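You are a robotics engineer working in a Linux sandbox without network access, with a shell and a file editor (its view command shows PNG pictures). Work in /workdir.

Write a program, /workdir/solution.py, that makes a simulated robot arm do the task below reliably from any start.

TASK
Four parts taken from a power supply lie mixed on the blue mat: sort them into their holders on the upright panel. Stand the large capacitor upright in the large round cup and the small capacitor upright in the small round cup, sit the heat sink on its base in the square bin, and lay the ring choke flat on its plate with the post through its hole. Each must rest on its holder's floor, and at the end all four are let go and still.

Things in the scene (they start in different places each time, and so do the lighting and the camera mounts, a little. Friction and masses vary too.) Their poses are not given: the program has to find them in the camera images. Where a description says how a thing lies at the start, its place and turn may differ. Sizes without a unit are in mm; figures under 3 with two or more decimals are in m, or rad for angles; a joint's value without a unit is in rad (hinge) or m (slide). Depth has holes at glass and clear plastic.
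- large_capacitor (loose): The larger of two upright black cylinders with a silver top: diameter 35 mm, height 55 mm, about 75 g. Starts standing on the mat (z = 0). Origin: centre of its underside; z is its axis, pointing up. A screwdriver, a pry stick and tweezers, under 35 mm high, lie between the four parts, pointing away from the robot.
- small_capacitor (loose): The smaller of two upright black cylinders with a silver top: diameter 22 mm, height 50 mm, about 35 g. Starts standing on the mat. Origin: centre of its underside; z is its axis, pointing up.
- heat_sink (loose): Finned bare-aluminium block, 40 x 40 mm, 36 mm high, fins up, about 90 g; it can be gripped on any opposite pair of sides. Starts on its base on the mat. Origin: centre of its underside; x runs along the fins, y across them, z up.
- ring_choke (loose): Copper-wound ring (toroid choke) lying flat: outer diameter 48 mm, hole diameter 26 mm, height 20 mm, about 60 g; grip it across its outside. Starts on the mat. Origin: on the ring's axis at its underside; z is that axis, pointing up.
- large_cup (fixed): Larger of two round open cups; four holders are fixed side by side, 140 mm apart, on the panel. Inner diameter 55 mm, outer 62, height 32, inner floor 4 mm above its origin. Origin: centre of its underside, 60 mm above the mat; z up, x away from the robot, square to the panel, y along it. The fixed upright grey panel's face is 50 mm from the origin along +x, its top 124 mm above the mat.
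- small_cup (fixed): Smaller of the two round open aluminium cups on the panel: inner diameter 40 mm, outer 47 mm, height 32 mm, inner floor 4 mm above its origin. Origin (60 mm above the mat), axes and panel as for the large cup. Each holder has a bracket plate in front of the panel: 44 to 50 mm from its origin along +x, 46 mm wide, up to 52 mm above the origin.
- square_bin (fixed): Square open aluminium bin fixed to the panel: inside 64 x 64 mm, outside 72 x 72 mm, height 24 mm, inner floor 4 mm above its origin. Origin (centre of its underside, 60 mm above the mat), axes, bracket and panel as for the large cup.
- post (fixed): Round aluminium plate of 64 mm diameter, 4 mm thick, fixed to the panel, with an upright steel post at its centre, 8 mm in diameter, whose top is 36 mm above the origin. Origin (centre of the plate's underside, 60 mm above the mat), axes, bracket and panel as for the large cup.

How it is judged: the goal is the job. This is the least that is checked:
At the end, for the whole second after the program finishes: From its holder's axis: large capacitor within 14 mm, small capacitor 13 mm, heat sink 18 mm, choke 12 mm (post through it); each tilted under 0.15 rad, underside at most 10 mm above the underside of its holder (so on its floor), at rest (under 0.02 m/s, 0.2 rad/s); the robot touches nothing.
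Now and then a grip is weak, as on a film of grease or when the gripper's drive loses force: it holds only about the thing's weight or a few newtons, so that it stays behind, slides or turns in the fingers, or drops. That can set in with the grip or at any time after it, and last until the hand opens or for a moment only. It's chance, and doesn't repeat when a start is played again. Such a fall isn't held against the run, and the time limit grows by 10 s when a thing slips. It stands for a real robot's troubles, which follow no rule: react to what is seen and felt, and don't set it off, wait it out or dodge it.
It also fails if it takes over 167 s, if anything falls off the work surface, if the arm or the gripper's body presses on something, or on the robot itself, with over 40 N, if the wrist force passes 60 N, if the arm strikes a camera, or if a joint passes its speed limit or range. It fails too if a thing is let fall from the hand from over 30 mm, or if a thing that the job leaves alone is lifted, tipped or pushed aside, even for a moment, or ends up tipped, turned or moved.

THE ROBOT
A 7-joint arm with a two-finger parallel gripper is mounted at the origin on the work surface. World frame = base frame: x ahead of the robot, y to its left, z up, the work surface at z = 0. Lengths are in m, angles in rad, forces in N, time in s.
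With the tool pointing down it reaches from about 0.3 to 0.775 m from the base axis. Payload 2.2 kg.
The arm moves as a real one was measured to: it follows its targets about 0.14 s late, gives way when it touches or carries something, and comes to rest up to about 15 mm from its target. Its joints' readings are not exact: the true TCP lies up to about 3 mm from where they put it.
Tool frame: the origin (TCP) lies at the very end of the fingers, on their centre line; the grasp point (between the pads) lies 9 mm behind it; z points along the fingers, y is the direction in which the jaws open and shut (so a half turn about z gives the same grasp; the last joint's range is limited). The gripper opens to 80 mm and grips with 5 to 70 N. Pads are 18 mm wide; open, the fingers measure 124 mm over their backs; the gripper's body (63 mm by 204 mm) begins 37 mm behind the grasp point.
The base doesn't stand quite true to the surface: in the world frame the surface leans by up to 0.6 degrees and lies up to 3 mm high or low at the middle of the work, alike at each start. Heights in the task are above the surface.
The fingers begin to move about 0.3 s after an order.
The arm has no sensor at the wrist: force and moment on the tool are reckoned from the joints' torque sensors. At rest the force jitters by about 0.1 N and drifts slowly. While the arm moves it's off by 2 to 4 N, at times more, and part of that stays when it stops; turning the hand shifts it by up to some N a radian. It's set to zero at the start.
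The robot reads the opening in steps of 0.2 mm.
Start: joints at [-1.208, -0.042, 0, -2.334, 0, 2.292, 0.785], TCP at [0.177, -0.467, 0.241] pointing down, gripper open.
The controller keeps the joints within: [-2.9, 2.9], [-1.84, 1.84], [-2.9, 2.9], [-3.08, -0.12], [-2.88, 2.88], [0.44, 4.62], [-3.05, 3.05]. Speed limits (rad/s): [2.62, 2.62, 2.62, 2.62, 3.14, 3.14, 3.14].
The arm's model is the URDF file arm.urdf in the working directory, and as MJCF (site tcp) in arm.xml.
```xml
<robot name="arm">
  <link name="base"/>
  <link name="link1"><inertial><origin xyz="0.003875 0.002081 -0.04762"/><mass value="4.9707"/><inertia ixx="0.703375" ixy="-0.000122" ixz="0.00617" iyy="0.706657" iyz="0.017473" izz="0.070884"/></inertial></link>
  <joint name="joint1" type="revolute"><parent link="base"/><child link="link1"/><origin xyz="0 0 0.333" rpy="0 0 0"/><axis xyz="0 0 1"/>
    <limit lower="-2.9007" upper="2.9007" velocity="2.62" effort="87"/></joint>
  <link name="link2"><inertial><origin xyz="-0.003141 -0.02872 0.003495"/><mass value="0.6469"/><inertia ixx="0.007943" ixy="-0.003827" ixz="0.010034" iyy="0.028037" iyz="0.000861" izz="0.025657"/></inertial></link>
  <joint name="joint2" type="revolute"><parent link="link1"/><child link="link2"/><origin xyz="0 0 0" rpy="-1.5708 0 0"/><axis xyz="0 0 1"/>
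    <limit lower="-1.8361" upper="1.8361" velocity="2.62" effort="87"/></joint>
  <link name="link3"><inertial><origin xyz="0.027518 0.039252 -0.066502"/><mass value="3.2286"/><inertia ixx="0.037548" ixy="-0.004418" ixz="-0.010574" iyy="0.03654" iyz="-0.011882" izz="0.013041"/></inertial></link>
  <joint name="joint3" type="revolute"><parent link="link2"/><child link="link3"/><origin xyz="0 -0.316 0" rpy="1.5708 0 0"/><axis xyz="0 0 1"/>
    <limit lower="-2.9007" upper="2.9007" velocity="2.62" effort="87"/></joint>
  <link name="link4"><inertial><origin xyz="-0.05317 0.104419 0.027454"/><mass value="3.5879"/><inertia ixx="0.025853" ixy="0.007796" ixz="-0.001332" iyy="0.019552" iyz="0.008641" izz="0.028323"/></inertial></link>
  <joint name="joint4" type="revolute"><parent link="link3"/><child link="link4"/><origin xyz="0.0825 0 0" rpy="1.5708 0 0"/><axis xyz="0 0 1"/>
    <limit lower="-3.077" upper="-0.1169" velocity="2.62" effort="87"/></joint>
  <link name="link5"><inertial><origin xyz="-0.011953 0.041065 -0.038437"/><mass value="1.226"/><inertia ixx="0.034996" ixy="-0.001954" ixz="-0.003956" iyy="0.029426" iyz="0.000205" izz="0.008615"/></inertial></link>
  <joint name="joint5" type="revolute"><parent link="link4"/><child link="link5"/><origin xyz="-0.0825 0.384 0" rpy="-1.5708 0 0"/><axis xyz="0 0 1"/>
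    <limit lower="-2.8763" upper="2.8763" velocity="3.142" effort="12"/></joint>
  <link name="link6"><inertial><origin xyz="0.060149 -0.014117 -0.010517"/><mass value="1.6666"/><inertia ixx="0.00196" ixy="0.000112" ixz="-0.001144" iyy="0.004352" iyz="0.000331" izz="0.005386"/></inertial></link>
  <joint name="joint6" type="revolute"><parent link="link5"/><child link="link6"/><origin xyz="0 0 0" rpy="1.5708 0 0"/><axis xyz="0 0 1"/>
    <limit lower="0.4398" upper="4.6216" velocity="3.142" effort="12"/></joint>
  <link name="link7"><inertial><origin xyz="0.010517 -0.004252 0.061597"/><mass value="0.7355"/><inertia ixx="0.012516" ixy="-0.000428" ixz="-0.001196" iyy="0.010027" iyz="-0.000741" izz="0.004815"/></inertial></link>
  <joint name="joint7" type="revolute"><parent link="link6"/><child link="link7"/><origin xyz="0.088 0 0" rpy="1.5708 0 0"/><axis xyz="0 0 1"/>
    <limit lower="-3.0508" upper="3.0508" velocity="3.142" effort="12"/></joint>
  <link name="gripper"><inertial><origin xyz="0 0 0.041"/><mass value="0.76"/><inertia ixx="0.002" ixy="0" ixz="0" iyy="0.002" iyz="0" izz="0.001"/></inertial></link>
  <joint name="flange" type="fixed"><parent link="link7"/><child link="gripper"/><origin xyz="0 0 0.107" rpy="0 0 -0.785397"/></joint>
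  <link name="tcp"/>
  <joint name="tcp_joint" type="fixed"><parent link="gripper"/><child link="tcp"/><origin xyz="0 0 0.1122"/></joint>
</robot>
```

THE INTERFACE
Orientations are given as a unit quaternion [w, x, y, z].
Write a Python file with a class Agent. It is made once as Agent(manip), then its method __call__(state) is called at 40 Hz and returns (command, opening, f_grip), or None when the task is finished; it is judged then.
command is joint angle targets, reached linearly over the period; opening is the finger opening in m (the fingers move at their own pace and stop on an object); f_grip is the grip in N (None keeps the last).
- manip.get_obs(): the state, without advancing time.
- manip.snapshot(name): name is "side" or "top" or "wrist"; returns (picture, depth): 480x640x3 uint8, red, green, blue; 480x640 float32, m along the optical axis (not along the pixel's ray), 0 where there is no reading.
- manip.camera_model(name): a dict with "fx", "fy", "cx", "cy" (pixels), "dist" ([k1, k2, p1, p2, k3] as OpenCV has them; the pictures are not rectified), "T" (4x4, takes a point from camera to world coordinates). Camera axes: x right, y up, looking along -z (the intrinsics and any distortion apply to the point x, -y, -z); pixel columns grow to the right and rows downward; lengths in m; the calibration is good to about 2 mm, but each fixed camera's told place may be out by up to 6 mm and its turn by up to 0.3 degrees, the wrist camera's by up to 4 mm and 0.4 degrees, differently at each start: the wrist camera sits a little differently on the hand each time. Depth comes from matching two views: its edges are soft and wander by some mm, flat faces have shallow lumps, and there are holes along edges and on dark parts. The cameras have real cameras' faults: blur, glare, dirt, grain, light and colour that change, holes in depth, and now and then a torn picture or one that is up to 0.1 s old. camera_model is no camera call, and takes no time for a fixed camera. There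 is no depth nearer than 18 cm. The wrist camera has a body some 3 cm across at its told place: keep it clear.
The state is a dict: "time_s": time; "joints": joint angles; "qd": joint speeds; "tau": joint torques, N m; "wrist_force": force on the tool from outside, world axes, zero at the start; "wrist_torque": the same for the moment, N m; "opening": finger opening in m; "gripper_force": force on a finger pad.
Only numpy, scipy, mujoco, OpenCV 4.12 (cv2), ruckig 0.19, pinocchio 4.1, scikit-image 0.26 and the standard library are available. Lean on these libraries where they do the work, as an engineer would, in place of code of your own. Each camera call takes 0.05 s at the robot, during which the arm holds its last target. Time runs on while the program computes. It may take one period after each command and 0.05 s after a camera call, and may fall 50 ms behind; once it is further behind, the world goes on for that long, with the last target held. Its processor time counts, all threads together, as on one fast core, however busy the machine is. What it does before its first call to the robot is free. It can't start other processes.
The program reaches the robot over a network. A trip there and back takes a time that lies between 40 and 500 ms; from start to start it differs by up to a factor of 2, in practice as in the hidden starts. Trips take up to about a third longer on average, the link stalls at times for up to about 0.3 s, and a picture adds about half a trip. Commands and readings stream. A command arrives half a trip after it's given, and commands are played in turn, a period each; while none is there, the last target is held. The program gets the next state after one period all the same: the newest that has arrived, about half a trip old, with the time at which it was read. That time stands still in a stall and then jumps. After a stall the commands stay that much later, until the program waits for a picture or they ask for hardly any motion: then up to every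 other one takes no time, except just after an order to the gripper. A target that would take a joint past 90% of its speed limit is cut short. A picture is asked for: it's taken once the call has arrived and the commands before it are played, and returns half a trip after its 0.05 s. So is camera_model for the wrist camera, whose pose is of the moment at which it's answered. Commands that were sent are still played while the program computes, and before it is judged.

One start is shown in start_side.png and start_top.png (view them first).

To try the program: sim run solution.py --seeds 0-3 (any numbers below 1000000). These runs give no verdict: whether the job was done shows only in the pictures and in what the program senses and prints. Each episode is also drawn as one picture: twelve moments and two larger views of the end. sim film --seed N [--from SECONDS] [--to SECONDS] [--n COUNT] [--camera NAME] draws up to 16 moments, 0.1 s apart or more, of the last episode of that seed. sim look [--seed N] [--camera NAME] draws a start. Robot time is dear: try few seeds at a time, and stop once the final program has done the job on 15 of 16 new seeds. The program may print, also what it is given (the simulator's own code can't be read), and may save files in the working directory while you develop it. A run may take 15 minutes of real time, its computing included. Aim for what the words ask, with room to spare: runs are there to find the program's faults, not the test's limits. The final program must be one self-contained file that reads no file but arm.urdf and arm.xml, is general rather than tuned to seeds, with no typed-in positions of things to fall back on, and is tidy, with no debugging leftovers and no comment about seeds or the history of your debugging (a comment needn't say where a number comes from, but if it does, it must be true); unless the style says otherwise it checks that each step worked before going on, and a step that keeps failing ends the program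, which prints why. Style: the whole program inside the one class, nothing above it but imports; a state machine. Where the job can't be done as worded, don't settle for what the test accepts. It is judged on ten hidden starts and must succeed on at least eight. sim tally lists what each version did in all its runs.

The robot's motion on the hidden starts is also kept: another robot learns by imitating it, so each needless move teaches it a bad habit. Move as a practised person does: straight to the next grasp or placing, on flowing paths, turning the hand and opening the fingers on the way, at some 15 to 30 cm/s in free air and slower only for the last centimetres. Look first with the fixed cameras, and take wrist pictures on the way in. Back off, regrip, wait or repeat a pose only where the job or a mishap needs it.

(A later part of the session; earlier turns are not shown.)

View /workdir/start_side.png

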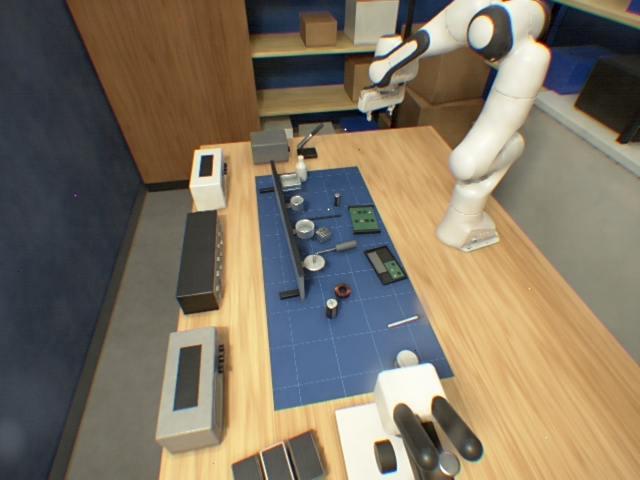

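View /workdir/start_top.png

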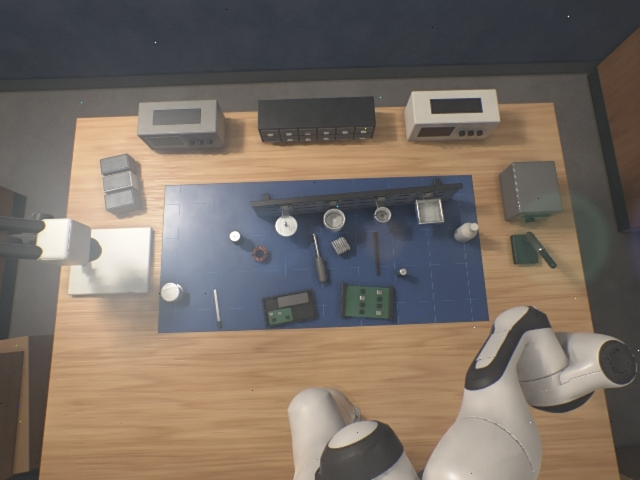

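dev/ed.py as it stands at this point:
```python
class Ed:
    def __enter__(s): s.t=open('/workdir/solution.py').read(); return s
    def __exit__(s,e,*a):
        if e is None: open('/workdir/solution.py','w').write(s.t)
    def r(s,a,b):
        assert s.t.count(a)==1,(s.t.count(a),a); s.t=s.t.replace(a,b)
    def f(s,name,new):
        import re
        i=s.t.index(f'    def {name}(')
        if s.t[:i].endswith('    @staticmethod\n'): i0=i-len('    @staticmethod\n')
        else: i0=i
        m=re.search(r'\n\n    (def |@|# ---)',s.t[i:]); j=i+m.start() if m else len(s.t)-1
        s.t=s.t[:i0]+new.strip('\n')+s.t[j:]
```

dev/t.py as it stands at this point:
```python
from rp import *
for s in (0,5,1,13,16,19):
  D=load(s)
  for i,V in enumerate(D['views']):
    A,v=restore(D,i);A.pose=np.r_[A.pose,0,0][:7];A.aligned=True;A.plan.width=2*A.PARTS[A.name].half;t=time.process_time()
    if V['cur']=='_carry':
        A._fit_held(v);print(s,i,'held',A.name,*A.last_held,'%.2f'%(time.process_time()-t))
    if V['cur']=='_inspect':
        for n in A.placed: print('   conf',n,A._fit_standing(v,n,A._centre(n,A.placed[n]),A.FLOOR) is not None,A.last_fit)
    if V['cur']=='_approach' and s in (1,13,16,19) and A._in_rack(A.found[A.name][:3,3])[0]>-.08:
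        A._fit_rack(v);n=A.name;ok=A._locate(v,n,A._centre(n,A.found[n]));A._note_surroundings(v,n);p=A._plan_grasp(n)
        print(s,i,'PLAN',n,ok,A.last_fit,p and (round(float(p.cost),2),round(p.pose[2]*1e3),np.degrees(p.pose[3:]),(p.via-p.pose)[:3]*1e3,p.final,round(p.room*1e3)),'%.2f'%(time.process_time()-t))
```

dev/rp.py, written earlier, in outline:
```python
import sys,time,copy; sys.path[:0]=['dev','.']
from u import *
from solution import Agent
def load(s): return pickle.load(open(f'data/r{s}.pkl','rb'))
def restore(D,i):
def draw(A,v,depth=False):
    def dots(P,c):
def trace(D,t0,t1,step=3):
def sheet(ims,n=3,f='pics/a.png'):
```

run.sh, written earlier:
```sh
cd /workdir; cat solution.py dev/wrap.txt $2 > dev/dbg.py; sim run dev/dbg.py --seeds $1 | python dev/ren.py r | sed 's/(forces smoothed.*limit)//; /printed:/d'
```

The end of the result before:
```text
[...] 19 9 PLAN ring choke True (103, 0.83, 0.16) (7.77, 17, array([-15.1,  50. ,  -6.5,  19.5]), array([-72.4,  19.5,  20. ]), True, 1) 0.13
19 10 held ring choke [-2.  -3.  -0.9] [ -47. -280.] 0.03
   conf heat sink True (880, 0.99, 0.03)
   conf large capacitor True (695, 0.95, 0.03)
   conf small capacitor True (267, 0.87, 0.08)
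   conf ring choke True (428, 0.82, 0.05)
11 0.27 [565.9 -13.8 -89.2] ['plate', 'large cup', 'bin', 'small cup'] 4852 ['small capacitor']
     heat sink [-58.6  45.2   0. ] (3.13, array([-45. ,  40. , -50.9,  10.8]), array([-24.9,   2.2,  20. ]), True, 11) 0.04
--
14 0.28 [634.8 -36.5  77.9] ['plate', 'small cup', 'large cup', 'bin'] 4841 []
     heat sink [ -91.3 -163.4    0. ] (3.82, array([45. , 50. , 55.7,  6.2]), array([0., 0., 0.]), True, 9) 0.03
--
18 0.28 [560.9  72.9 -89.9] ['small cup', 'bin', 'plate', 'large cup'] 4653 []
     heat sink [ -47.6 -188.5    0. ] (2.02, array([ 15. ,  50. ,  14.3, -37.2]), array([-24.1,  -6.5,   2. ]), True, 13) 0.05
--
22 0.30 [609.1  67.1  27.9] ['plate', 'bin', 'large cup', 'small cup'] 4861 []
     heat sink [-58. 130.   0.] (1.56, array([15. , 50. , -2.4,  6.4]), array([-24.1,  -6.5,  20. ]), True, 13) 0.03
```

```bash
cd /workdir; cat > dev/e.py <<'E'
from ed import Ed
with Ed() as e:
    e.r('''        rays, blind = rays[clear], ~view.valid[::3, ::3][clear]
''','''        blind = cv2.morphologyEx(np.uint8(~view.valid), cv2.MORPH_CLOSE,
                                 np.ones((1, 1 if part.round else 19)))
        rays, blind = rays[clear], blind[::3, ::3][clear] > 0
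''')
    e.r('''            return -wrong.sum(1) - abs(trials) @ [1000, 1000, 60]
''','''            risen = np.maximum(trials[:, :2] @ self.held[[0, 2], 2], 0)
            return -wrong.sum(1) - abs(trials) @ [1000, 1000, 100] - 6000 * risen
''')
    e.r('''        self.held = poses(best[None])[0]
''','''        if np.hypot(*best[:2]) > 0.0025 or abs(best[2]) > 0.1:
            self.held = poses(best[None])[0]
''')
E
python dev/e.py; python dev/t.py | grep held | grep -v '^1 [6-9]'; for s in 1 13 19 11; do bash dev/run.sh $s; done
```

```text
0 1 held small capacitor [ 0.   0.9 -0.9] [-15.5 -19. ] 0.01
0 3 held ring choke [0. 2. 0.] [ -47. -114.] 0.02
0 5 held heat sink [ 2.6 -0.1  0.3] [ -33.1 -122. ] 0.02
0 7 held large capacitor [ 1.4  1.6 -0.9] [-34.6 -46. ] 0.01
5 2 held ring choke [0.5 0.1 0. ] [-48.6 -61. ] 0.02
5 4 held large capacitor [1.9 0.  0. ] [-25.9 -37. ] 0.01
5 6 held small capacitor [0. 6. 0.] [-27. -87.] 0.01
5 14 held heat sink [1.  5.  1.1] [ -59. -202.] 0.02
1 1 held small capacitor [ 0.1  0.9 -1.1] [-20. -32.] 0.01
1 3 held heat sink [0.  1.  3.3] [-24.8 -41. ] 0.02
1 5 held ring choke [-1.5  4.  -1.8] [ -71.7 -106. ] 0.02
1 10 held ring choke [-0.9  2.4 -0.2] [ -80.7 -100. ] 0.02
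13 3 held small capacitor [0.  2.5 0. ] [-31.5 -49. ] 0.01
13 5 held ring choke [-0.5  0.5  0. ] [-48. -51.] 0.02
16 1 held ring choke [-0.5  0.   0. ] [-52.5 -54. ] 0.02
16 3 held large capacitor [ 4.9 -3.5  0. ] [-128.8 -142. ] 0.01
16 5 held small capacitor [ 2.6  1.9 -0.2] [-25.9 -98. ] 0.01
16 7 held heat sink [ 2.6  0.4 -0.6] [ -46. -124.] 0.01
19 1 held heat sink [ 1.4  0.1 -0.3] [-50.1 -87. ] 0.01
19 3 held large capacitor [1.5 0.1 0. ] [-27.6 -50. ] 0.01
19 5 held small capacitor [-0.5  0.9 -0.7] [-26.6 -28. ] 0.01
19 10 held ring choke [-2.5 -2.5  0. ] [ -47. -280.] 0.02
seed 1: ran (45.32 s, 0.79 s of it while the program computed)
  peaks : {'wrist_N': 3.57, 'joint_speed': 0.81}
      2.9 _approach small capacitor [-279.3 -427.1    0. ] cost 0.0 room 49 [ 4.9  0.  -0.  -0. ] [0. 0. 0.] 
      5.3 _grasp err [ 1.4 -1.1  1.7] open 21.2 F 40
     10.4 _insert err [ 1.5 -1.4  2.2] open 21.2 F 40 dFz -1.4 rack [561.9 108.5  92.6] mat 4.9 [0. 0. 0.] [-27. -27.]
     12.7 _approach heat sink [-70.1 -97.1   0. ] cost 2.3 room 11 [ 25.9  40.   20.7 -25.6] [-22.5 -10.9  20. ] 
     15.5 _grasp err [ 2.4 -1.3  4.1] open 39.0 F 40
     19.4 _insert err [ 0.1 -0.6  4. ] open 39.0 F 40 dFz -0.5 rack [560.7 105.3  90.8] mat 4.1 [0. 1. 0.] [-34. -44.]
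     23.0 _approach ring choke [ -21.9 -253.8    0. ] cost 2.0 room 17 [35.2 50.  54.3 -7.1] [-20.4 -14.4  20. ] 
     25.5 _grasp err [ 1.4  1.8 -1.3] open 47.3 F 40
     31.6 _insert err [ 0.9 -0.4  3.4] open 47.3 F 40 dFz 0.3 rack [561.5 106.1  92. ] mat 4.5 [-0.9  2.4 -0.2] [-46.6 -77. ]
     34.2 _approach large capacitor [-161.6  195.8    0. ] cost 0.0 room 33 [ 5.3  0.  -0.  -0. ] [0. 0. 0.] 
     36.6 _grasp err [ 1.5 -0.   1.8] open 34.3 F 40
     41.4 _insert err [3.5 0.9 2.8] open 34.3 F 40 dFz 7.8 rack [561.  106.6  91.7] mat 3.0 [0.6 0.6 0.7] [-23.4 -39. ]
    All four parts are in their holders.
seed 1 drawn, picture: /workdir/pics/film_34_1.png
1 run
1
seed 13: ran (57.66 s, 1.54 s of it while the program computed)
  peaks : {'wrist_N': 6.96, 'joint_speed': 0.68}
      4.6 _approach small capacitor [-98.9  82.3   0. ] cost 0.6 room 11 [-2.9  0.  -0.  -0. ] [0. 0. 0.] 
      7.5 _grasp err [ 3.1 -0.1  0.5] open 21.2 F 40
     11.4 _insert err [4.1 0.8 2.7] open 21.2 F 40 dFz 4.2 rack [589.8 -72.2 -45.4] mat 2.3 [-1.5  1.5  0. ] [-20. -23.]
     14.9 _approach ring choke [-130.7  323.5    0. ] cost 0.0 room 40 [-2.6  0.  -0.  -0. ] [0. 0. 0.] 
     17.5 _grasp err [2.2 0.7 2.7] open 47.1 F 40
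     21.8 _insert err [1.6 0.5 4.2] open 47.1 F 40 dFz 0.4 rack [592.3 -70.2 -41.5] mat 0.4 [0.  0.4 1.1] [-49.4 -61. ]
     25.2 _approach heat sink [ -33.8 -119.9    0. ] cost 8.9 room -0 [-34.2  40.  -13.2  15.3] [-20.7  14.1  20. ] 
     28.2 _grasp err [1.5 1.5 4.3] open 39.0 F 40
     33.0 _insert err [ 1.3 -0.3  8.3] open 39.0 F 40 dFz -0.2 rack [589.5 -74.6 -50.5] mat 3.3 [0.  0.5 0.9] [-30.1 -42. ]
     38.0 _approach large capacitor [-11.3   7.9   0. ] cost 18.2 room -1 [  7.1  60.   -0.5 159.1] [-79.4  -9.9   2. ] REGRIP
     41.2 _grasp err [-4.1 -0.2 -2.6] open 34.3 F 40
    42.9 s: the large capacitor needs another grip.
     47.2 _approach large capacitor [-83.4  -4.7   0. ] cost 0.6 room 11 [ 7.4  0.  -0.  -0. ] [0. 0. 0.] 
     49.9 _grasp err [ 1.9 -0.5  1.5] open 34.3 F 40
     53.9 _insert err [ 1.9 -1.2  2.1] open 34.3 F 40 dFz -1.5 rack [591.6 -71.6 -45.1] mat 4.1 [0.  0.9 0. ] [-23.9 -24. ]
    All four parts are in their holders.
seed 13 drawn, picture: /workdir/pics/film_35_13.png
1 run
13
seed 19: ran (44.6 s, 1.02 s of it while the program computed)
  peaks : {'wrist_N': 2.06, 'joint_speed': 0.61}
      3.8 _approach heat sink [   1.6 -366.3    0. ] cost 0.1 room 20 [ 7.4  0.  -0.  -0. ] [0. 0. 0.] 
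      6.6 _grasp err [ 1.2 -0.2  0. ] open 39.8 F 40
     11.8 _insert err [ 0.3 -0.6  2. ] open 39.8 F 40 dFz -0.0 rack [572.3  49.7 -89.3] mat 2.0 [0.9 0.1 0.2] [-49.4 -61. ]
     14.0 _approach large capacitor [-116.9  189.2    0. ] cost 0.3 room 13 [-25.1   0.   -0.   -0. ] [0. 0. 0.] 
     16.5 _grasp err [2.2 1.1 1.3] open 34.3 F 40
     21.4 _insert err [0.5 0.  2.6] open 34.3 F 40 dFz 0.1 rack [574.8  48.6 -90.5] mat 1.8 [1.9 0.1 0. ] [-30. -57.]
     24.0 _approach small capacitor [-123.8  -63.3    0. ] cost 0.2 room 13 [ 4.8  0.  -0.  -0. ] [0. 0. 0.] 
     26.5 _grasp err [ 1.  -0.7  0.9] open 21.2 F 40
     30.3 _insert err [1.8 0.3 4.6] open 21.2 F 40 dFz 0.4 rack [573.   49.  -90.2] mat 2.5 [0.  0.5 0. ] [-20.5 -22. ]
     33.2 _approach ring choke [-10.  -59.4   0. ] cost 7.6 room 2 [-15.3  50.   -6.2  19. ] [-72.4  19.7  20. ] 
     36.0 _grasp err [-0.3  1.1 -0.1] open 47.1 F 40
     40.4 _insert err [ 1.2 -0.3  3.5] open 47.1 F 40 dFz -0.8 rack [573.   46.5 -89.6] mat 3.2 [-3.   0.5  0.6] [ -52.5 -167. ]
    All four parts are in their holders.
seed 19 drawn, picture: /workdir/pics/film_36_19.png
1 run
19
seed 11: ran (56.71 s, 0.92 s of it while the program computed)
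  peaks : {'wrist_N': 2.76, 'joint_speed': 0.83}
      3.4 _approach large capacitor [-133.4 -371.2    0. ] cost 0.1 room 20 [14.8  0.  -0.  -0. ] [0. 0. 0.] 
      6.1 _grasp err [ 1.2 -0.5  0. ] open 34.3 F 40
     10.9 _insert err [ 0.7 -0.2  1.8] open 34.3 F 40 dFz -1.8 rack [569.2  -8.4 -91.2] mat 2.5 [-0.9  0.9  0. ] [-31.8 -32. ]
     13.8 _approach heat sink [-52.4  41.9   0. ] cost 4.4 room 8 [-46.5  50.  -55.6  10.6] [-34.4  36.3  20. ] 
     16.7 _grasp err [ 2.2 -0.3  3.8] open 38.5 F 40
     22.2 _insert err [-0.2  0.2  9. ] open 38.5 F 40 dFz -0.8 rack [568.8 -11.2 -97.5] mat 3.5 [ 0.   0.9 -0.7] [-28.1 -32. ]
     26.5 _approach small capacitor [   0. -195.    0.] cost 8.9 room 7 [  4.3  60.    1.7 141.2] [-54.8  -4.2   2. ] REGRIP
     29.5 _grasp err [-1.4 -1.7 -0.2] open 20.3 F 40
    30.9 s: the small capacitor needs another grip.
     34.9 _approach small capacitor [ -47.9 -206.9    0. ] cost 1.3 room 10 [ 4.4 15.  15.6  3.1] [-24.9  -1.9  20. ] 
     37.1 _grasp err [-0.3 -0.5  4. ] open 21.1 F 40
     40.6 _insert err [ 0.3 -0.5  3.5] open 21.1 F 40 dFz 0.1 rack [570.  -10.4 -96. ] mat 1.1 [0.9 1.  0. ] [-11.9 -27. ]
     44.6 _approach ring choke [-217.8  366.7    0. ] cost 0.1 room 24 [-15.5   0.   -0.   -0. ] [0. 0. 0.] 
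     47.3 _grasp err [0.5 0.4 1.7] open 47.3 F 40
     52.0 _insert err [-0.2  1.7  2.5] open 47.3 F 40 dFz -0.6 rack [568.5  -7.9 -96.3] mat 2.8 [2.  1.1 0. ] [ -52.1 -185. ]
    All four parts are in their holders.
seed 11 drawn, picture: /workdir/pics/film_37_11.png
1 run
11
```

```bash
cd /workdir; sim film --seed 13 --from 35 --to 47 --n 12 --camera wrist; sim film --seed 11 --from 22 --to 35 --n 12 --camera side; cat > dev/t.py <<'E'
from rp import *
trace(load(11),20.8,22.8,4);trace(load(13),5.5,7.5,4);trace(load(13),10,11.4,4)
for s in (1,13,19,11):
    D=load(s);Q=np.array([l[2] for l in D['log']]);C=np.array([l[1] for l in D['log']]);t=np.array([l[0]['time_s'] for l in D['log']]);V=np.abs([l[0]['qd'] for l in D['log']])
    v=abs(np.diff(Q,axis=0)*40);print(s,v.max(0),abs(np.diff(C,axis=0)*40).max(0),V.max(0),t[V.argmax(0)])
E
python dev/t.py
```

```text
picture: /workdir/pics/part_0_13.png
picture: /workdir/pics/part_1_11.png
20.88 _insert ref [554.8 -79.7 132. ] act [543.2 -74.  161.5] F [-2.4 -0.4 -1.7] 38.5 40 trim [ 2.6 -8.9  0.5 -9.3  2.4  9.   0.4]
20.98 _insert ref [554.8 -79.7 123.9] act [545.6 -75.4 149.6] F [-2.4  1.1  0.1] 38.5 40 trim [ 1.5 -9.1  0.3 -8.6  1.3  7.8  0.4]
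21.07 _insert ref [554.8 -79.7 117.3] act [547.3 -76.4 140. ] F [-3.8  2.2  0.1] 38.5 40 trim [ 0.7 -9.4  0.1 -6.7  0.3  5.7  0.5]
21.18 _insert ref [554.8 -79.7 112. ] act [550.7 -77.6 130.4] F [-1.9  1.6 -0.3] 38.5 40 trim [ 0.2 -9.3 -0.  -4.8 -0.4  4.1  0.5]
21.28 _insert ref [554.8 -79.7 108.1] act [554.3 -78.7 123.1] F [-2.3  0.4  0.1] 38.5 40 trim [-0.2 -9.6 -0.2 -4.1 -1.   4.1  0.5]
21.38 _insert ref [554.8 -79.7 105.6] act [556.5 -79.5 118. ] F [-2.3  0.2 -0.4] 38.5 40 trim [ -0.4 -10.2  -0.4  -4.5  -1.5   5.3   0.5]
21.48 _insert ref [554.8 -79.7 104.6] act [557.5 -79.9 115.3] F [-1.7  0.4 -1.1] 38.5 40 trim [ -0.4 -10.9  -0.5  -5.6  -1.9   7.2   0.5]
21.58 _insert ref [554.8 -79.7 104.5] act [556.9 -79.9 113.9] F [-3.7  0.8 -0.7] 38.5 40 trim [ -0.4 -11.2  -0.6  -6.2  -2.1   7.9   0.5]
21.68 _insert ref [554.8 -79.7 104.5] act [556.2 -79.8 113.7] F [-3.5  1.2 -1.1] 38.5 40 trim [ -0.4 -11.2  -0.6  -6.2  -2.1   7.9   0.5]
21.78 _insert ref [554.8 -79.7 104.5] act [555.  -79.6 113.8] F [-3.2  2.  -0.8] 38.5 40 trim [ -0.4 -11.2  -0.6  -6.2  -2.1   7.9   0.5]
21.88 _insert ref [554.8 -79.7 104.5] act [554.6 -79.6 113.6] F [-3.3  2.  -0.6] 38.5 40 trim [ -0.4 -11.2  -0.6  -6.2  -2.1   7.9   0.5]
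21.97 _insert ref [554.8 -79.7 104.5] act [554.6 -79.6 113.6] F [-3.4  1.9 -0.7] 38.5 40 trim [ -0.4 -11.2  -0.6  -6.2  -2.1   7.9   0.5]
22.08 _insert ref [554.8 -79.7 104.5] act [554.6 -79.6 113.6] F [-3.2  2.  -0.4] 38.5 40 trim [ -0.4 -11.2  -0.6  -6.2  -2.1   7.9   0.5]
22.18 _release ref [554.8 -79.7 104.5] act [554.6 -79.6 113.6] F [-3.3  1.9 -0.6] 38.5 40 trim [ -0.4 -11.2  -0.6  -6.2  -2.1   7.9   0.5]
22.27 _release ref [554.8 -79.7 104.5] act [554.6 -79.6 113.6] F [-3.3  1.9 -0.6] 38.5 40 trim [ -0.4 -11.2  -0.6  -6.2  -2.1   7.9   0.5]
22.38 _release ref [554.8 -79.7 104.5] act [554.6 -79.6 113.5] F [-3.2  2.  -0.7] 38.5 40 trim [ -0.4 -11.2  -0.6  -6.2  -2.1   7.9   0.5]
22.48 _release ref [554.8 -79.7 104.5] act [554.6 -79.6 113.5] F [-3.1  1.9 -0.7] 38.5 40 trim [ -0.4 -11.2  -0.6  -6.2  -2.1   7.9   0.5]
22.57 _release ref [554.8 -79.7 104.5] act [554.6 -79.6 113.6] F [-3.   1.8 -0.6] 38.5 40 trim [ -0.4 -11.2  -0.6  -6.2  -2.1   7.9   0.5]
22.68 _release ref [554.8 -79.7 104.5] act [554.7 -79.6 113.8] F [-3.   1.8  0.8] 43.2 0 trim [ -0.4 -11.2  -0.6  -6.2  -2.1   7.9   0.5]
22.78 _approach ref [554.8 -79.7 104.6] act [554.9 -79.6 114.4] F [-2.4  2.   0.9] 52.6 0 trim [ -0.4 -10.   -0.7  -5.8  -2.3   8.3   0.5]
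5.53 _grasp ref [494.5  15.  129.7] act [490.6  13.7 164.8] F [ 3.5 -2.5  0.8] 39.9 0 trim [-2.4  5.5  0.   0.8  0.5  4.9 -0. ]
5.62 _grasp ref [494.6  15.  114.9] act [492.   12.9 146.8] F [ 3.8 -2.5  1.1] 39.9 0 trim [-3.7  5.   1.8  0.9  0.7  4.1 -0.5]
5.73 _grasp ref [494.6  15.  101.6] act [491.3  12.2 129.6] F [ 3.8 -2.3  0.8] 39.9 0 trim [-4.4  5.1  3.   1.8  0.8  3.  -0.7]
5.83 _grasp ref [494.6  15.   89.6] act [490.3  12.1 118. ] F [ 2.7 -3.   0.7] 39.9 0 trim [-4.7  5.5  3.9  3.   0.9  2.3 -0.8]
5.92 _grasp ref [494.6  15.   78.9] act [491.3  12.5 106.9] F [ 1.6 -1.5  0.6] 39.9 0 trim [-4.7  5.4  4.5  3.9  1.1  2.4 -0.8]
6.03 _grasp ref [494.6  15.   69.7] act [493.4  13.1  95.2] F [ 4.1 -2.6  1.4] 39.9 0 trim [-4.6  4.6  4.9  3.8  1.1  3.2 -0.7]
6.12 _grasp ref [494.6  15.   61.8] act [495.1  13.6  84.1] F [ 2.6 -1.2  0.7] 39.9 0 trim [-4.4  3.7  5.1  3.2  1.2  4.3 -0.7]
6.23 _grasp ref [494.6  15.   55.3] act [495.4  14.3  72.2] F [ 2.9 -1.9  2. ] 39.9 0 trim [-4.2  3.2  5.2  2.6  1.3  5.  -0.6]
6.33 _grasp ref [494.6  15.   50.1] act [495.3  14.7  66.2] F [ 3.5 -2.3  1.7] 39.9 0 trim [-4.   3.1  5.2  2.3  1.4  5.1 -0.6]
6.43 _grasp ref [494.6  15.   46.3] act [495.   14.9  60.8] F [ 3.7 -1.8  2.2] 39.9 0 trim [-3.9  3.3  5.1  2.4  1.4  4.8 -0.5]
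6.53 _grasp ref [494.6  15.   43.9] act [494.3  14.8  55.8] F [ 4.6 -2.8  0.5] 39.9 0 trim [-3.7  3.8  4.9  2.9  1.5  4.1 -0.4]
6.62 _grasp ref [494.6  15.   42.9] act [494.   14.8  50.3] F [ 3.  -2.6 -0.9] 39.9 0 trim [-3.5  4.2  4.8  3.5  1.5  3.4 -0.4]
6.72 _grasp ref [494.6  15.   42.8] act [494.6  14.8  46.3] F [ 2.6 -2.5 -0.5] 39.9 0 trim [-3.3  4.3  4.7  3.7  1.6  3.3 -0.3]
6.78 _grasp ref [494.6  15.   42.8] act [495.3  14.9  44.9] F [ 1.4 -2.9 -0.3] 39.9 0 trim [-3.1  4.1  4.6  3.4  1.7  3.6 -0.3]
6.78 _grasp ref [494.6  15.   42.8] act [495.3  14.9  44.9] F [ 1.4 -2.9 -0.3] 39.9 0 trim [-3.1  4.1  4.6  3.4  1.7  3.6 -0.3]
7.02 _grasp ref [494.6  15.   42.8] act [496.7  14.9  43. ] F [ 2.3 -3.2  0.9] 39.9 0 trim [-3.1  4.1  4.6  3.4  1.7  3.6 -0.3]
7.13 _grasp ref [494.6  15.   42.8] act [497.2  14.9  43.1] F [ 3.5 -3.2  0.5] 39.9 0 trim [-3.1  4.1  4.6  3.4  1.7  3.6 -0.3]
7.22 _grasp ref [494.6  15.   42.8] act [497.5  14.9  43.2] F [ 3.2 -3.5  0.3] 36.7 0 trim [-3.1  4.1  4.6  3.4  1.7  3.6 -0.3]
7.33 _grasp ref [494.6  15.   42.8] act [497.7  14.9  43.3] F [ 3.5 -3.5  0.5] 27.6 0 trim [-3.1  4.1  4.6  3.4  1.7  3.6 -0.3]
7.42 _grasp ref [494.6  15.   42.8] act [497.7  14.9  43.3] F [ 3.3 -3.6  0.7] 21.2 40 trim [-3.1  4.1  4.6  3.4  1.7  3.6 -0.3]
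10.07 _insert ref [ 589.7 -142.3  170.4] act [ 587.2 -140.   191.9] F [ 3.3 -2.2  0.7] 21.2 40 trim [ 3.2  3.7  1.8  3.1  3.7 -0.4 -1.9]
10.17 _insert ref [ 589.7 -142.3  157.6] act [ 587.  -139.9  183.6] F [ 1.8 -1.8  0.2] 21.2 40 trim [ 3.   3.   1.7  3.5  3.9  0.2 -2. ]
10.27 _insert ref [ 589.7 -142.3  146.1] act [ 589.5 -140.5  172.3] F [ 3.  -2.  -0.4] 21.2 40 trim [ 2.7  1.5  1.6  3.1  4.   1.2 -2. ]
10.36 _insert ref [ 589.7 -142.3  136. ] act [ 591.8 -141.1  161.6] F [ 2.8 -2.7  1.2] 21.2 40 trim [ 2.4  0.1  1.6  2.1  4.1  2.2 -2.1]
10.47 _insert ref [ 589.7 -142.3  127.4] act [ 590.8 -140.8  150.7] F [ 3.1 -2.5  0.6] 21.2 40 trim [ 2.2 -0.6  1.5  1.2  4.3  2.7 -2.1]
10.57 _insert ref [ 589.7 -142.3  120. ] act [ 588.5 -140.2  142.4] F [ 3.8 -3.2  0.6] 21.2 40 trim [ 1.9 -0.3  1.4  1.5  4.4  2.3 -2.2]
10.65 _insert ref [ 589.7 -142.3  114.1] act [ 587.4 -140.   137.5] F [ 3.8 -3.4  0.2] 21.2 40 trim [ 1.7  0.9  1.3  3.1  4.5  1.3 -2.2]
10.76 _insert ref [ 589.7 -142.3  109.6] act [ 586.8 -139.8  129. ] F [ 3.3 -2.5 -1. ] 21.2 40 trim [ 1.4  2.5  1.2  5.2  4.7 -0.1 -2.3]
10.87 _insert ref [ 589.7 -142.3  106.5] act [ 586.6 -139.8  119.9] F [ 3.7 -2.   0.5] 21.2 40 trim [ 1.1  3.5  1.1  7.1  4.8 -1.1 -2.4]
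10.97 _insert ref [ 589.7 -142.3  104.7] act [ 588.2 -140.2  113.6] F [ 4.4 -1.2  0.7] 21.2 40 trim [ 1.   3.7  1.1  7.6  4.9 -1.2 -2.4]
11.07 _insert ref [ 589.7 -142.3  104.3] act [ 589.6 -140.5  109.3] F [ 3.1 -2.4 -0.2] 21.2 40 trim [ 0.8  2.9  1.   7.3  5.  -0.4 -2.5]
11.17 _insert ref [ 589.7 -142.3  104.3] act [ 591.1 -140.9  107. ] F [-0.4 -2.3  8.1] 21.2 40 trim [ 0.8  2.9  1.   7.3  5.  -0.4 -2.5]
11.28 _insert ref [ 589.7 -142.3  104.3] act [ 593.1 -141.4  107.5] F [ 1.9 -1.6 -0.1] 21.2 40 trim [ 0.8  2.9  1.   7.3  5.  -0.4 -2.5]
11.37 _insert ref [ 589.7 -142.3  104.3] act [ 594.1 -141.6  107.6] F [ 2.9 -1.9  0.1] 21.2 40 trim [ 0.8  2.9  1.   7.3  5.  -0.4 -2.5]
1 [4.3 4.6 4.1 0.8 3.5 4.3 5.4] [2.1 2.1 2.1 2.  2.1 2.1 2.1] [2.1 1.4 1.9 0.8 2.  1.6 1.9] [27.9 27.8 27.9 11.8 13.7 13.6 21.9]
13 [0.7 1.  0.6 0.9 3.4 1.6 3.8] [1.1 1.2 0.9 1.4 2.1 1.4 2.1] [0.8 1.  0.5 0.9 1.9 1.3 2.1] [ 3.  26.1 26.1 23.7 35.4 24.5 35.6]
19 [0.9 1.1 0.3 1.1 1.6 1.7 1.4] [1.  2.1 0.7 2.1 2.1 2.1 1.9] [1.  1.1 0.4 1.1 1.9 1.7 1.6] [37.8 41.7 37.8 31.9 32.3 42.3 32.3]
11 [10.3 22.5 10.2  5.2 21.2 18.9 25.3] [2.1 2.1 2.1 1.5 2.1 2.1 2.1] [2.2 1.3 1.9 0.7 2.1 1.7 2.1] [18.8 15.2 18.8 12.4 14.9 24.6 25.2]
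```

View /workdir/pics/part_0_13.png

View /workdir/pics/part_1_11.png

```bash
cd /workdir; cat > dev/t.py <<'E'
from rp import *
np.set_printoptions(precision=2)
for s,a,b in((11,14.6,15.2),(11,18.5,19.1),(1,27.6,28.1),(11,24.4,24.9)):
  for l in load(s)['log']:
    if a<l[0]['time_s']<b: print('%.2f'%l[0]['time_s'],l[2])
E
python dev/t.py
```

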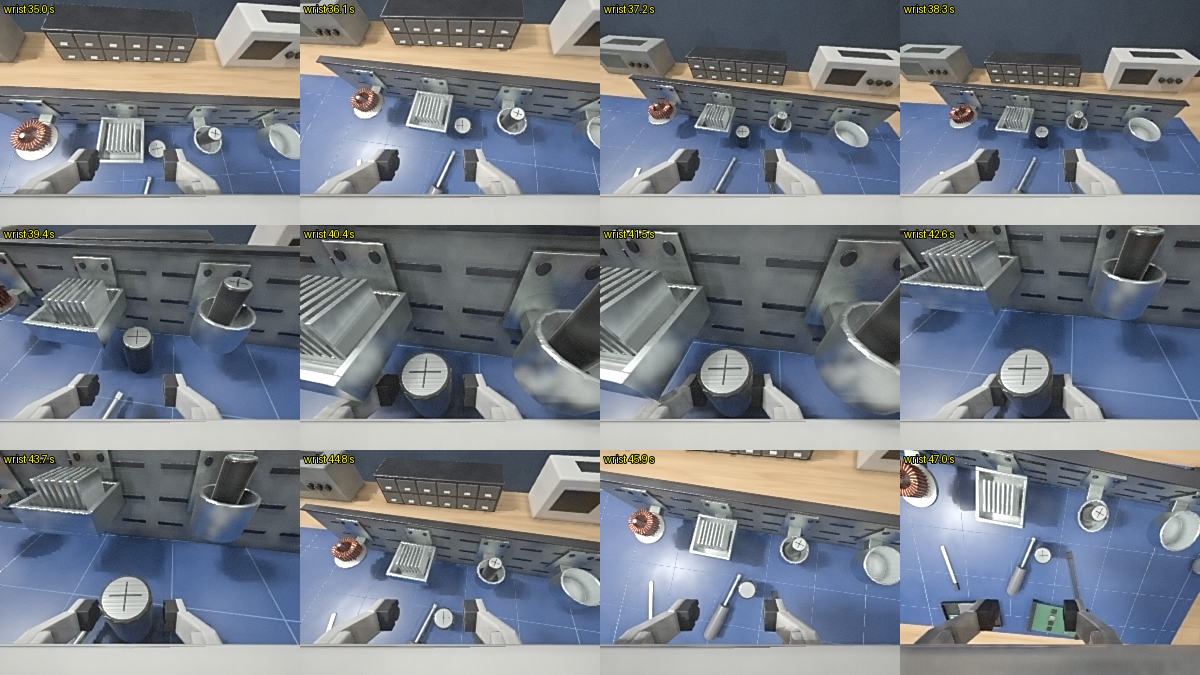

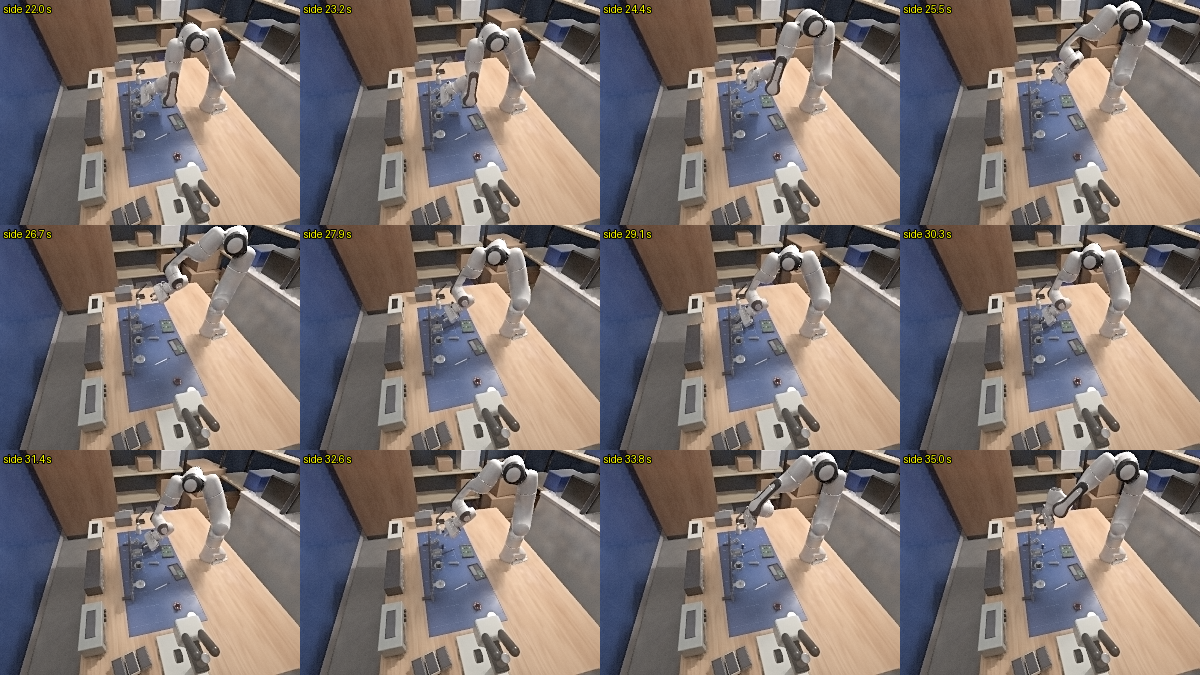

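```text
14.62 [ 1.85  0.91 -1.31 -2.66  0.24  3.03  2.07]
14.65 [ 1.84  0.92 -1.3  -2.66  0.24  3.04  2.08]
14.68 [ 1.83  0.93 -1.29 -2.65  0.23  3.05  2.09]
14.70 [ 1.81  0.93 -1.27 -2.65  0.23  3.06  2.1 ]
14.72 [ 1.8   0.94 -1.26 -2.65  0.23  3.07  2.11]
14.75 [ 1.79  0.95 -1.24 -2.64  0.23  3.07  2.12]
14.78 [ 1.78  0.96 -1.23 -2.64  0.22  3.08  2.14]
14.79 [ 1.76  0.97 -1.21 -2.63  0.22  3.09  2.15]
14.82 [ 1.75  0.98 -1.19 -2.63  0.22  3.1   2.16]
14.84 [ 1.73  0.98 -1.18 -2.62  0.22  3.11  2.17]
14.87 [ 1.72  0.99 -1.16 -2.62  0.21  3.12  2.18]
14.89 [ 1.7   1.   -1.14 -2.61  0.21  3.13  2.19]
14.93 [ 1.69  1.01 -1.13 -2.61  0.21  3.14  2.2 ]
14.94 [ 1.67  1.02 -1.11 -2.6   0.21  3.15  2.21]
14.97 [ 1.66  1.03 -1.1  -2.59  0.2   3.16  2.22]
15.00 [ 1.64  1.04 -1.08 -2.59  0.2   3.17  2.23]
15.03 [ 1.63  1.05 -1.07 -2.58  0.2   3.18  2.24]
15.05 [ 1.61  1.05 -1.06 -2.57  0.2   3.18  2.24]
15.07 [ 1.6   1.06 -1.05 -2.57  0.2   3.19  2.25]
15.10 [ 1.59  1.07 -1.04 -2.56  0.2   3.2   2.25]
15.12 [ 1.57  1.08 -1.03 -2.55  0.2   3.2   2.26]
15.13 [ 1.56  1.08 -1.02 -2.55  0.19  3.21  2.26]
15.18 [ 1.55  1.09 -1.02 -2.54  0.19  3.22  2.26]
18.52 [ 0.93  0.24 -0.66 -2.8   0.55  3.85  0.97]
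18.54 [ 0.91  0.23 -0.64 -2.8   0.54  3.85  0.96]
18.57 [ 0.89  0.23 -0.63 -2.8   0.53  3.86  0.96]
18.60 [ 0.87  0.22 -0.62 -2.8   0.52  3.86  0.95]
18.62 [ 0.84  0.22 -0.6  -2.8   0.51  3.86  0.95]
18.64 [ 0.82  0.22 -0.59 -2.8   0.5   3.86  0.94]
18.68 [ 0.79  0.21 -0.57 -2.81  0.49  3.86  0.94]
18.69 [ 0.77  0.21 -0.55 -2.81  0.48  3.86  0.93]
18.71 [ 0.74  0.2  -0.53 -2.81  0.46  3.86  0.92]
18.73 [ 0.7   0.2  -0.51 -2.81  0.45  3.87  0.92]
18.77 [ 0.67  0.19 -0.49 -2.81  0.43  3.87  0.91]
18.80 [ 0.64  0.19 -0.47 -2.81  0.42  3.87  0.9 ]
18.82 [ 0.6   0.18 -0.45 -2.81  0.4   3.87  0.9 ]
18.83 [ 0.56  0.18 -0.42 -2.82  0.38  3.87  0.89]
18.88 [ 0.52  0.18 -0.4  -2.82  0.36  3.87  0.88]
18.90 [ 0.48  0.17 -0.38 -2.82  0.33  3.86  0.87]
18.93 [ 0.44  0.17 -0.35 -2.82  0.32  3.86  0.87]
18.95 [ 0.41  0.17 -0.33 -2.82  0.3   3.86  0.86]
18.97 [ 0.37  0.16 -0.31 -2.82  0.28  3.86  0.86]
19.00 [ 0.33  0.16 -0.28 -2.82  0.25  3.86  0.85]
19.02 [ 0.29  0.16 -0.26 -2.82  0.23  3.86  0.84]
19.04 [ 0.25  0.16 -0.24 -2.82  0.21  3.86  0.84]
19.07 [ 0.22  0.15 -0.22 -2.82  0.2   3.86  0.83]
19.09 [ 0.19  0.15 -0.2  -2.82  0.18  3.85  0.83]
27.62 [-0.98  0.31  0.8  -2.72 -0.46  3.76  0.51]
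27.64 [-0.95  0.3   0.78 -2.72 -0.46  3.77  0.53]
27.67 [-0.93  0.29  0.76 -2.72 -0.46  3.77  0.54]
27.69 [-0.91  0.29  0.74 -2.72 -0.46  3.78  0.54]
27.72 [-0.89  0.28  0.73 -2.72 -0.46  3.78  0.55]
27.73 [-0.87  0.28  0.72 -2.72 -0.45  3.78  0.55]
27.77 [-0.85  0.27  0.71 -2.73 -0.45  3.78  0.56]
27.79 [-0.83  0.27  0.69 -2.73 -0.44  3.79  0.57]
27.81 [-0.81  0.26  0.68 -2.73 -0.44  3.79  0.57]
27.84 [-0.78  0.26  0.66 -2.73 -0.43  3.79  0.58]
27.87 [-0.76  0.25  0.65 -2.73 -0.42  3.8   0.58]
27.88 [-0.73  0.25  0.63 -2.74 -0.41  3.8   0.59]
27.92 [-0.7   0.24  0.62 -2.74 -0.4   3.8   0.6 ]
27.94 [-0.67  0.24  0.6  -2.74 -0.39  3.8   0.6 ]
27.97 [-0.64  0.23  0.58 -2.74 -0.38  3.8   0.61]
27.99 [-0.61  0.23  0.56 -2.74 -0.37  3.81  0.62]
28.02 [-0.57  0.22  0.55 -2.75 -0.36  3.81  0.62]
28.04 [-0.53  0.22  0.53 -2.75 -0.35  3.81  0.63]
28.07 [-0.5   0.21  0.51 -2.75 -0.33  3.81  0.64]
28.09 [-0.46  0.21  0.49 -2.75 -0.32  3.81  0.64]
24.41 [-0.26  0.06  0.16 -2.69  0.81  3.49 -0.01]
24.43 [-0.21  0.02  0.11 -2.62  1.11  3.29 -0.35]
24.44 [-0.25 -0.01  0.05 -2.53  1.62  3.   -0.98]
24.48 [-0.35 -0.03  0.02 -2.55  1.95  2.77 -1.42]
24.51 [-0.37 -0.04  0.02 -2.56  2.03  2.71 -1.53]
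24.52 [-0.38 -0.04  0.02 -2.57  2.05  2.69 -1.55]
24.54 [-0.38 -0.04  0.02 -2.57  2.06  2.69 -1.56]
24.58 [-0.38 -0.04  0.02 -2.57  2.06  2.69 -1.57]
24.61 [-0.39 -0.04  0.02 -2.57  2.07  2.68 -1.58]
24.63 [-0.39 -0.04  0.02 -2.58  2.07  2.68 -1.58]
24.65 [-0.4  -0.05  0.02 -2.58  2.08  2.68 -1.59]
24.68 [-0.4  -0.05  0.02 -2.58  2.08  2.67 -1.6 ]
24.71 [-0.4  -0.05  0.02 -2.58  2.09  2.67 -1.61]
24.73 [-0.41 -0.05  0.02 -2.59  2.09  2.66 -1.62]
24.76 [-0.41 -0.06  0.02 -2.59  2.1   2.66 -1.62]
24.77 [-0.42 -0.06  0.02 -2.59  2.1   2.65 -1.63]
24.80 [-0.43 -0.06  0.02 -2.6   2.11  2.65 -1.64]
24.83 [-0.43 -0.06  0.02 -2.6   2.11  2.64 -1.65]
24.86 [-0.44 -0.07  0.02 -2.61  2.12  2.63 -1.66]
24.88 [-0.44 -0.07  0.02 -2.61  2.12  2.63 -1.68]
```

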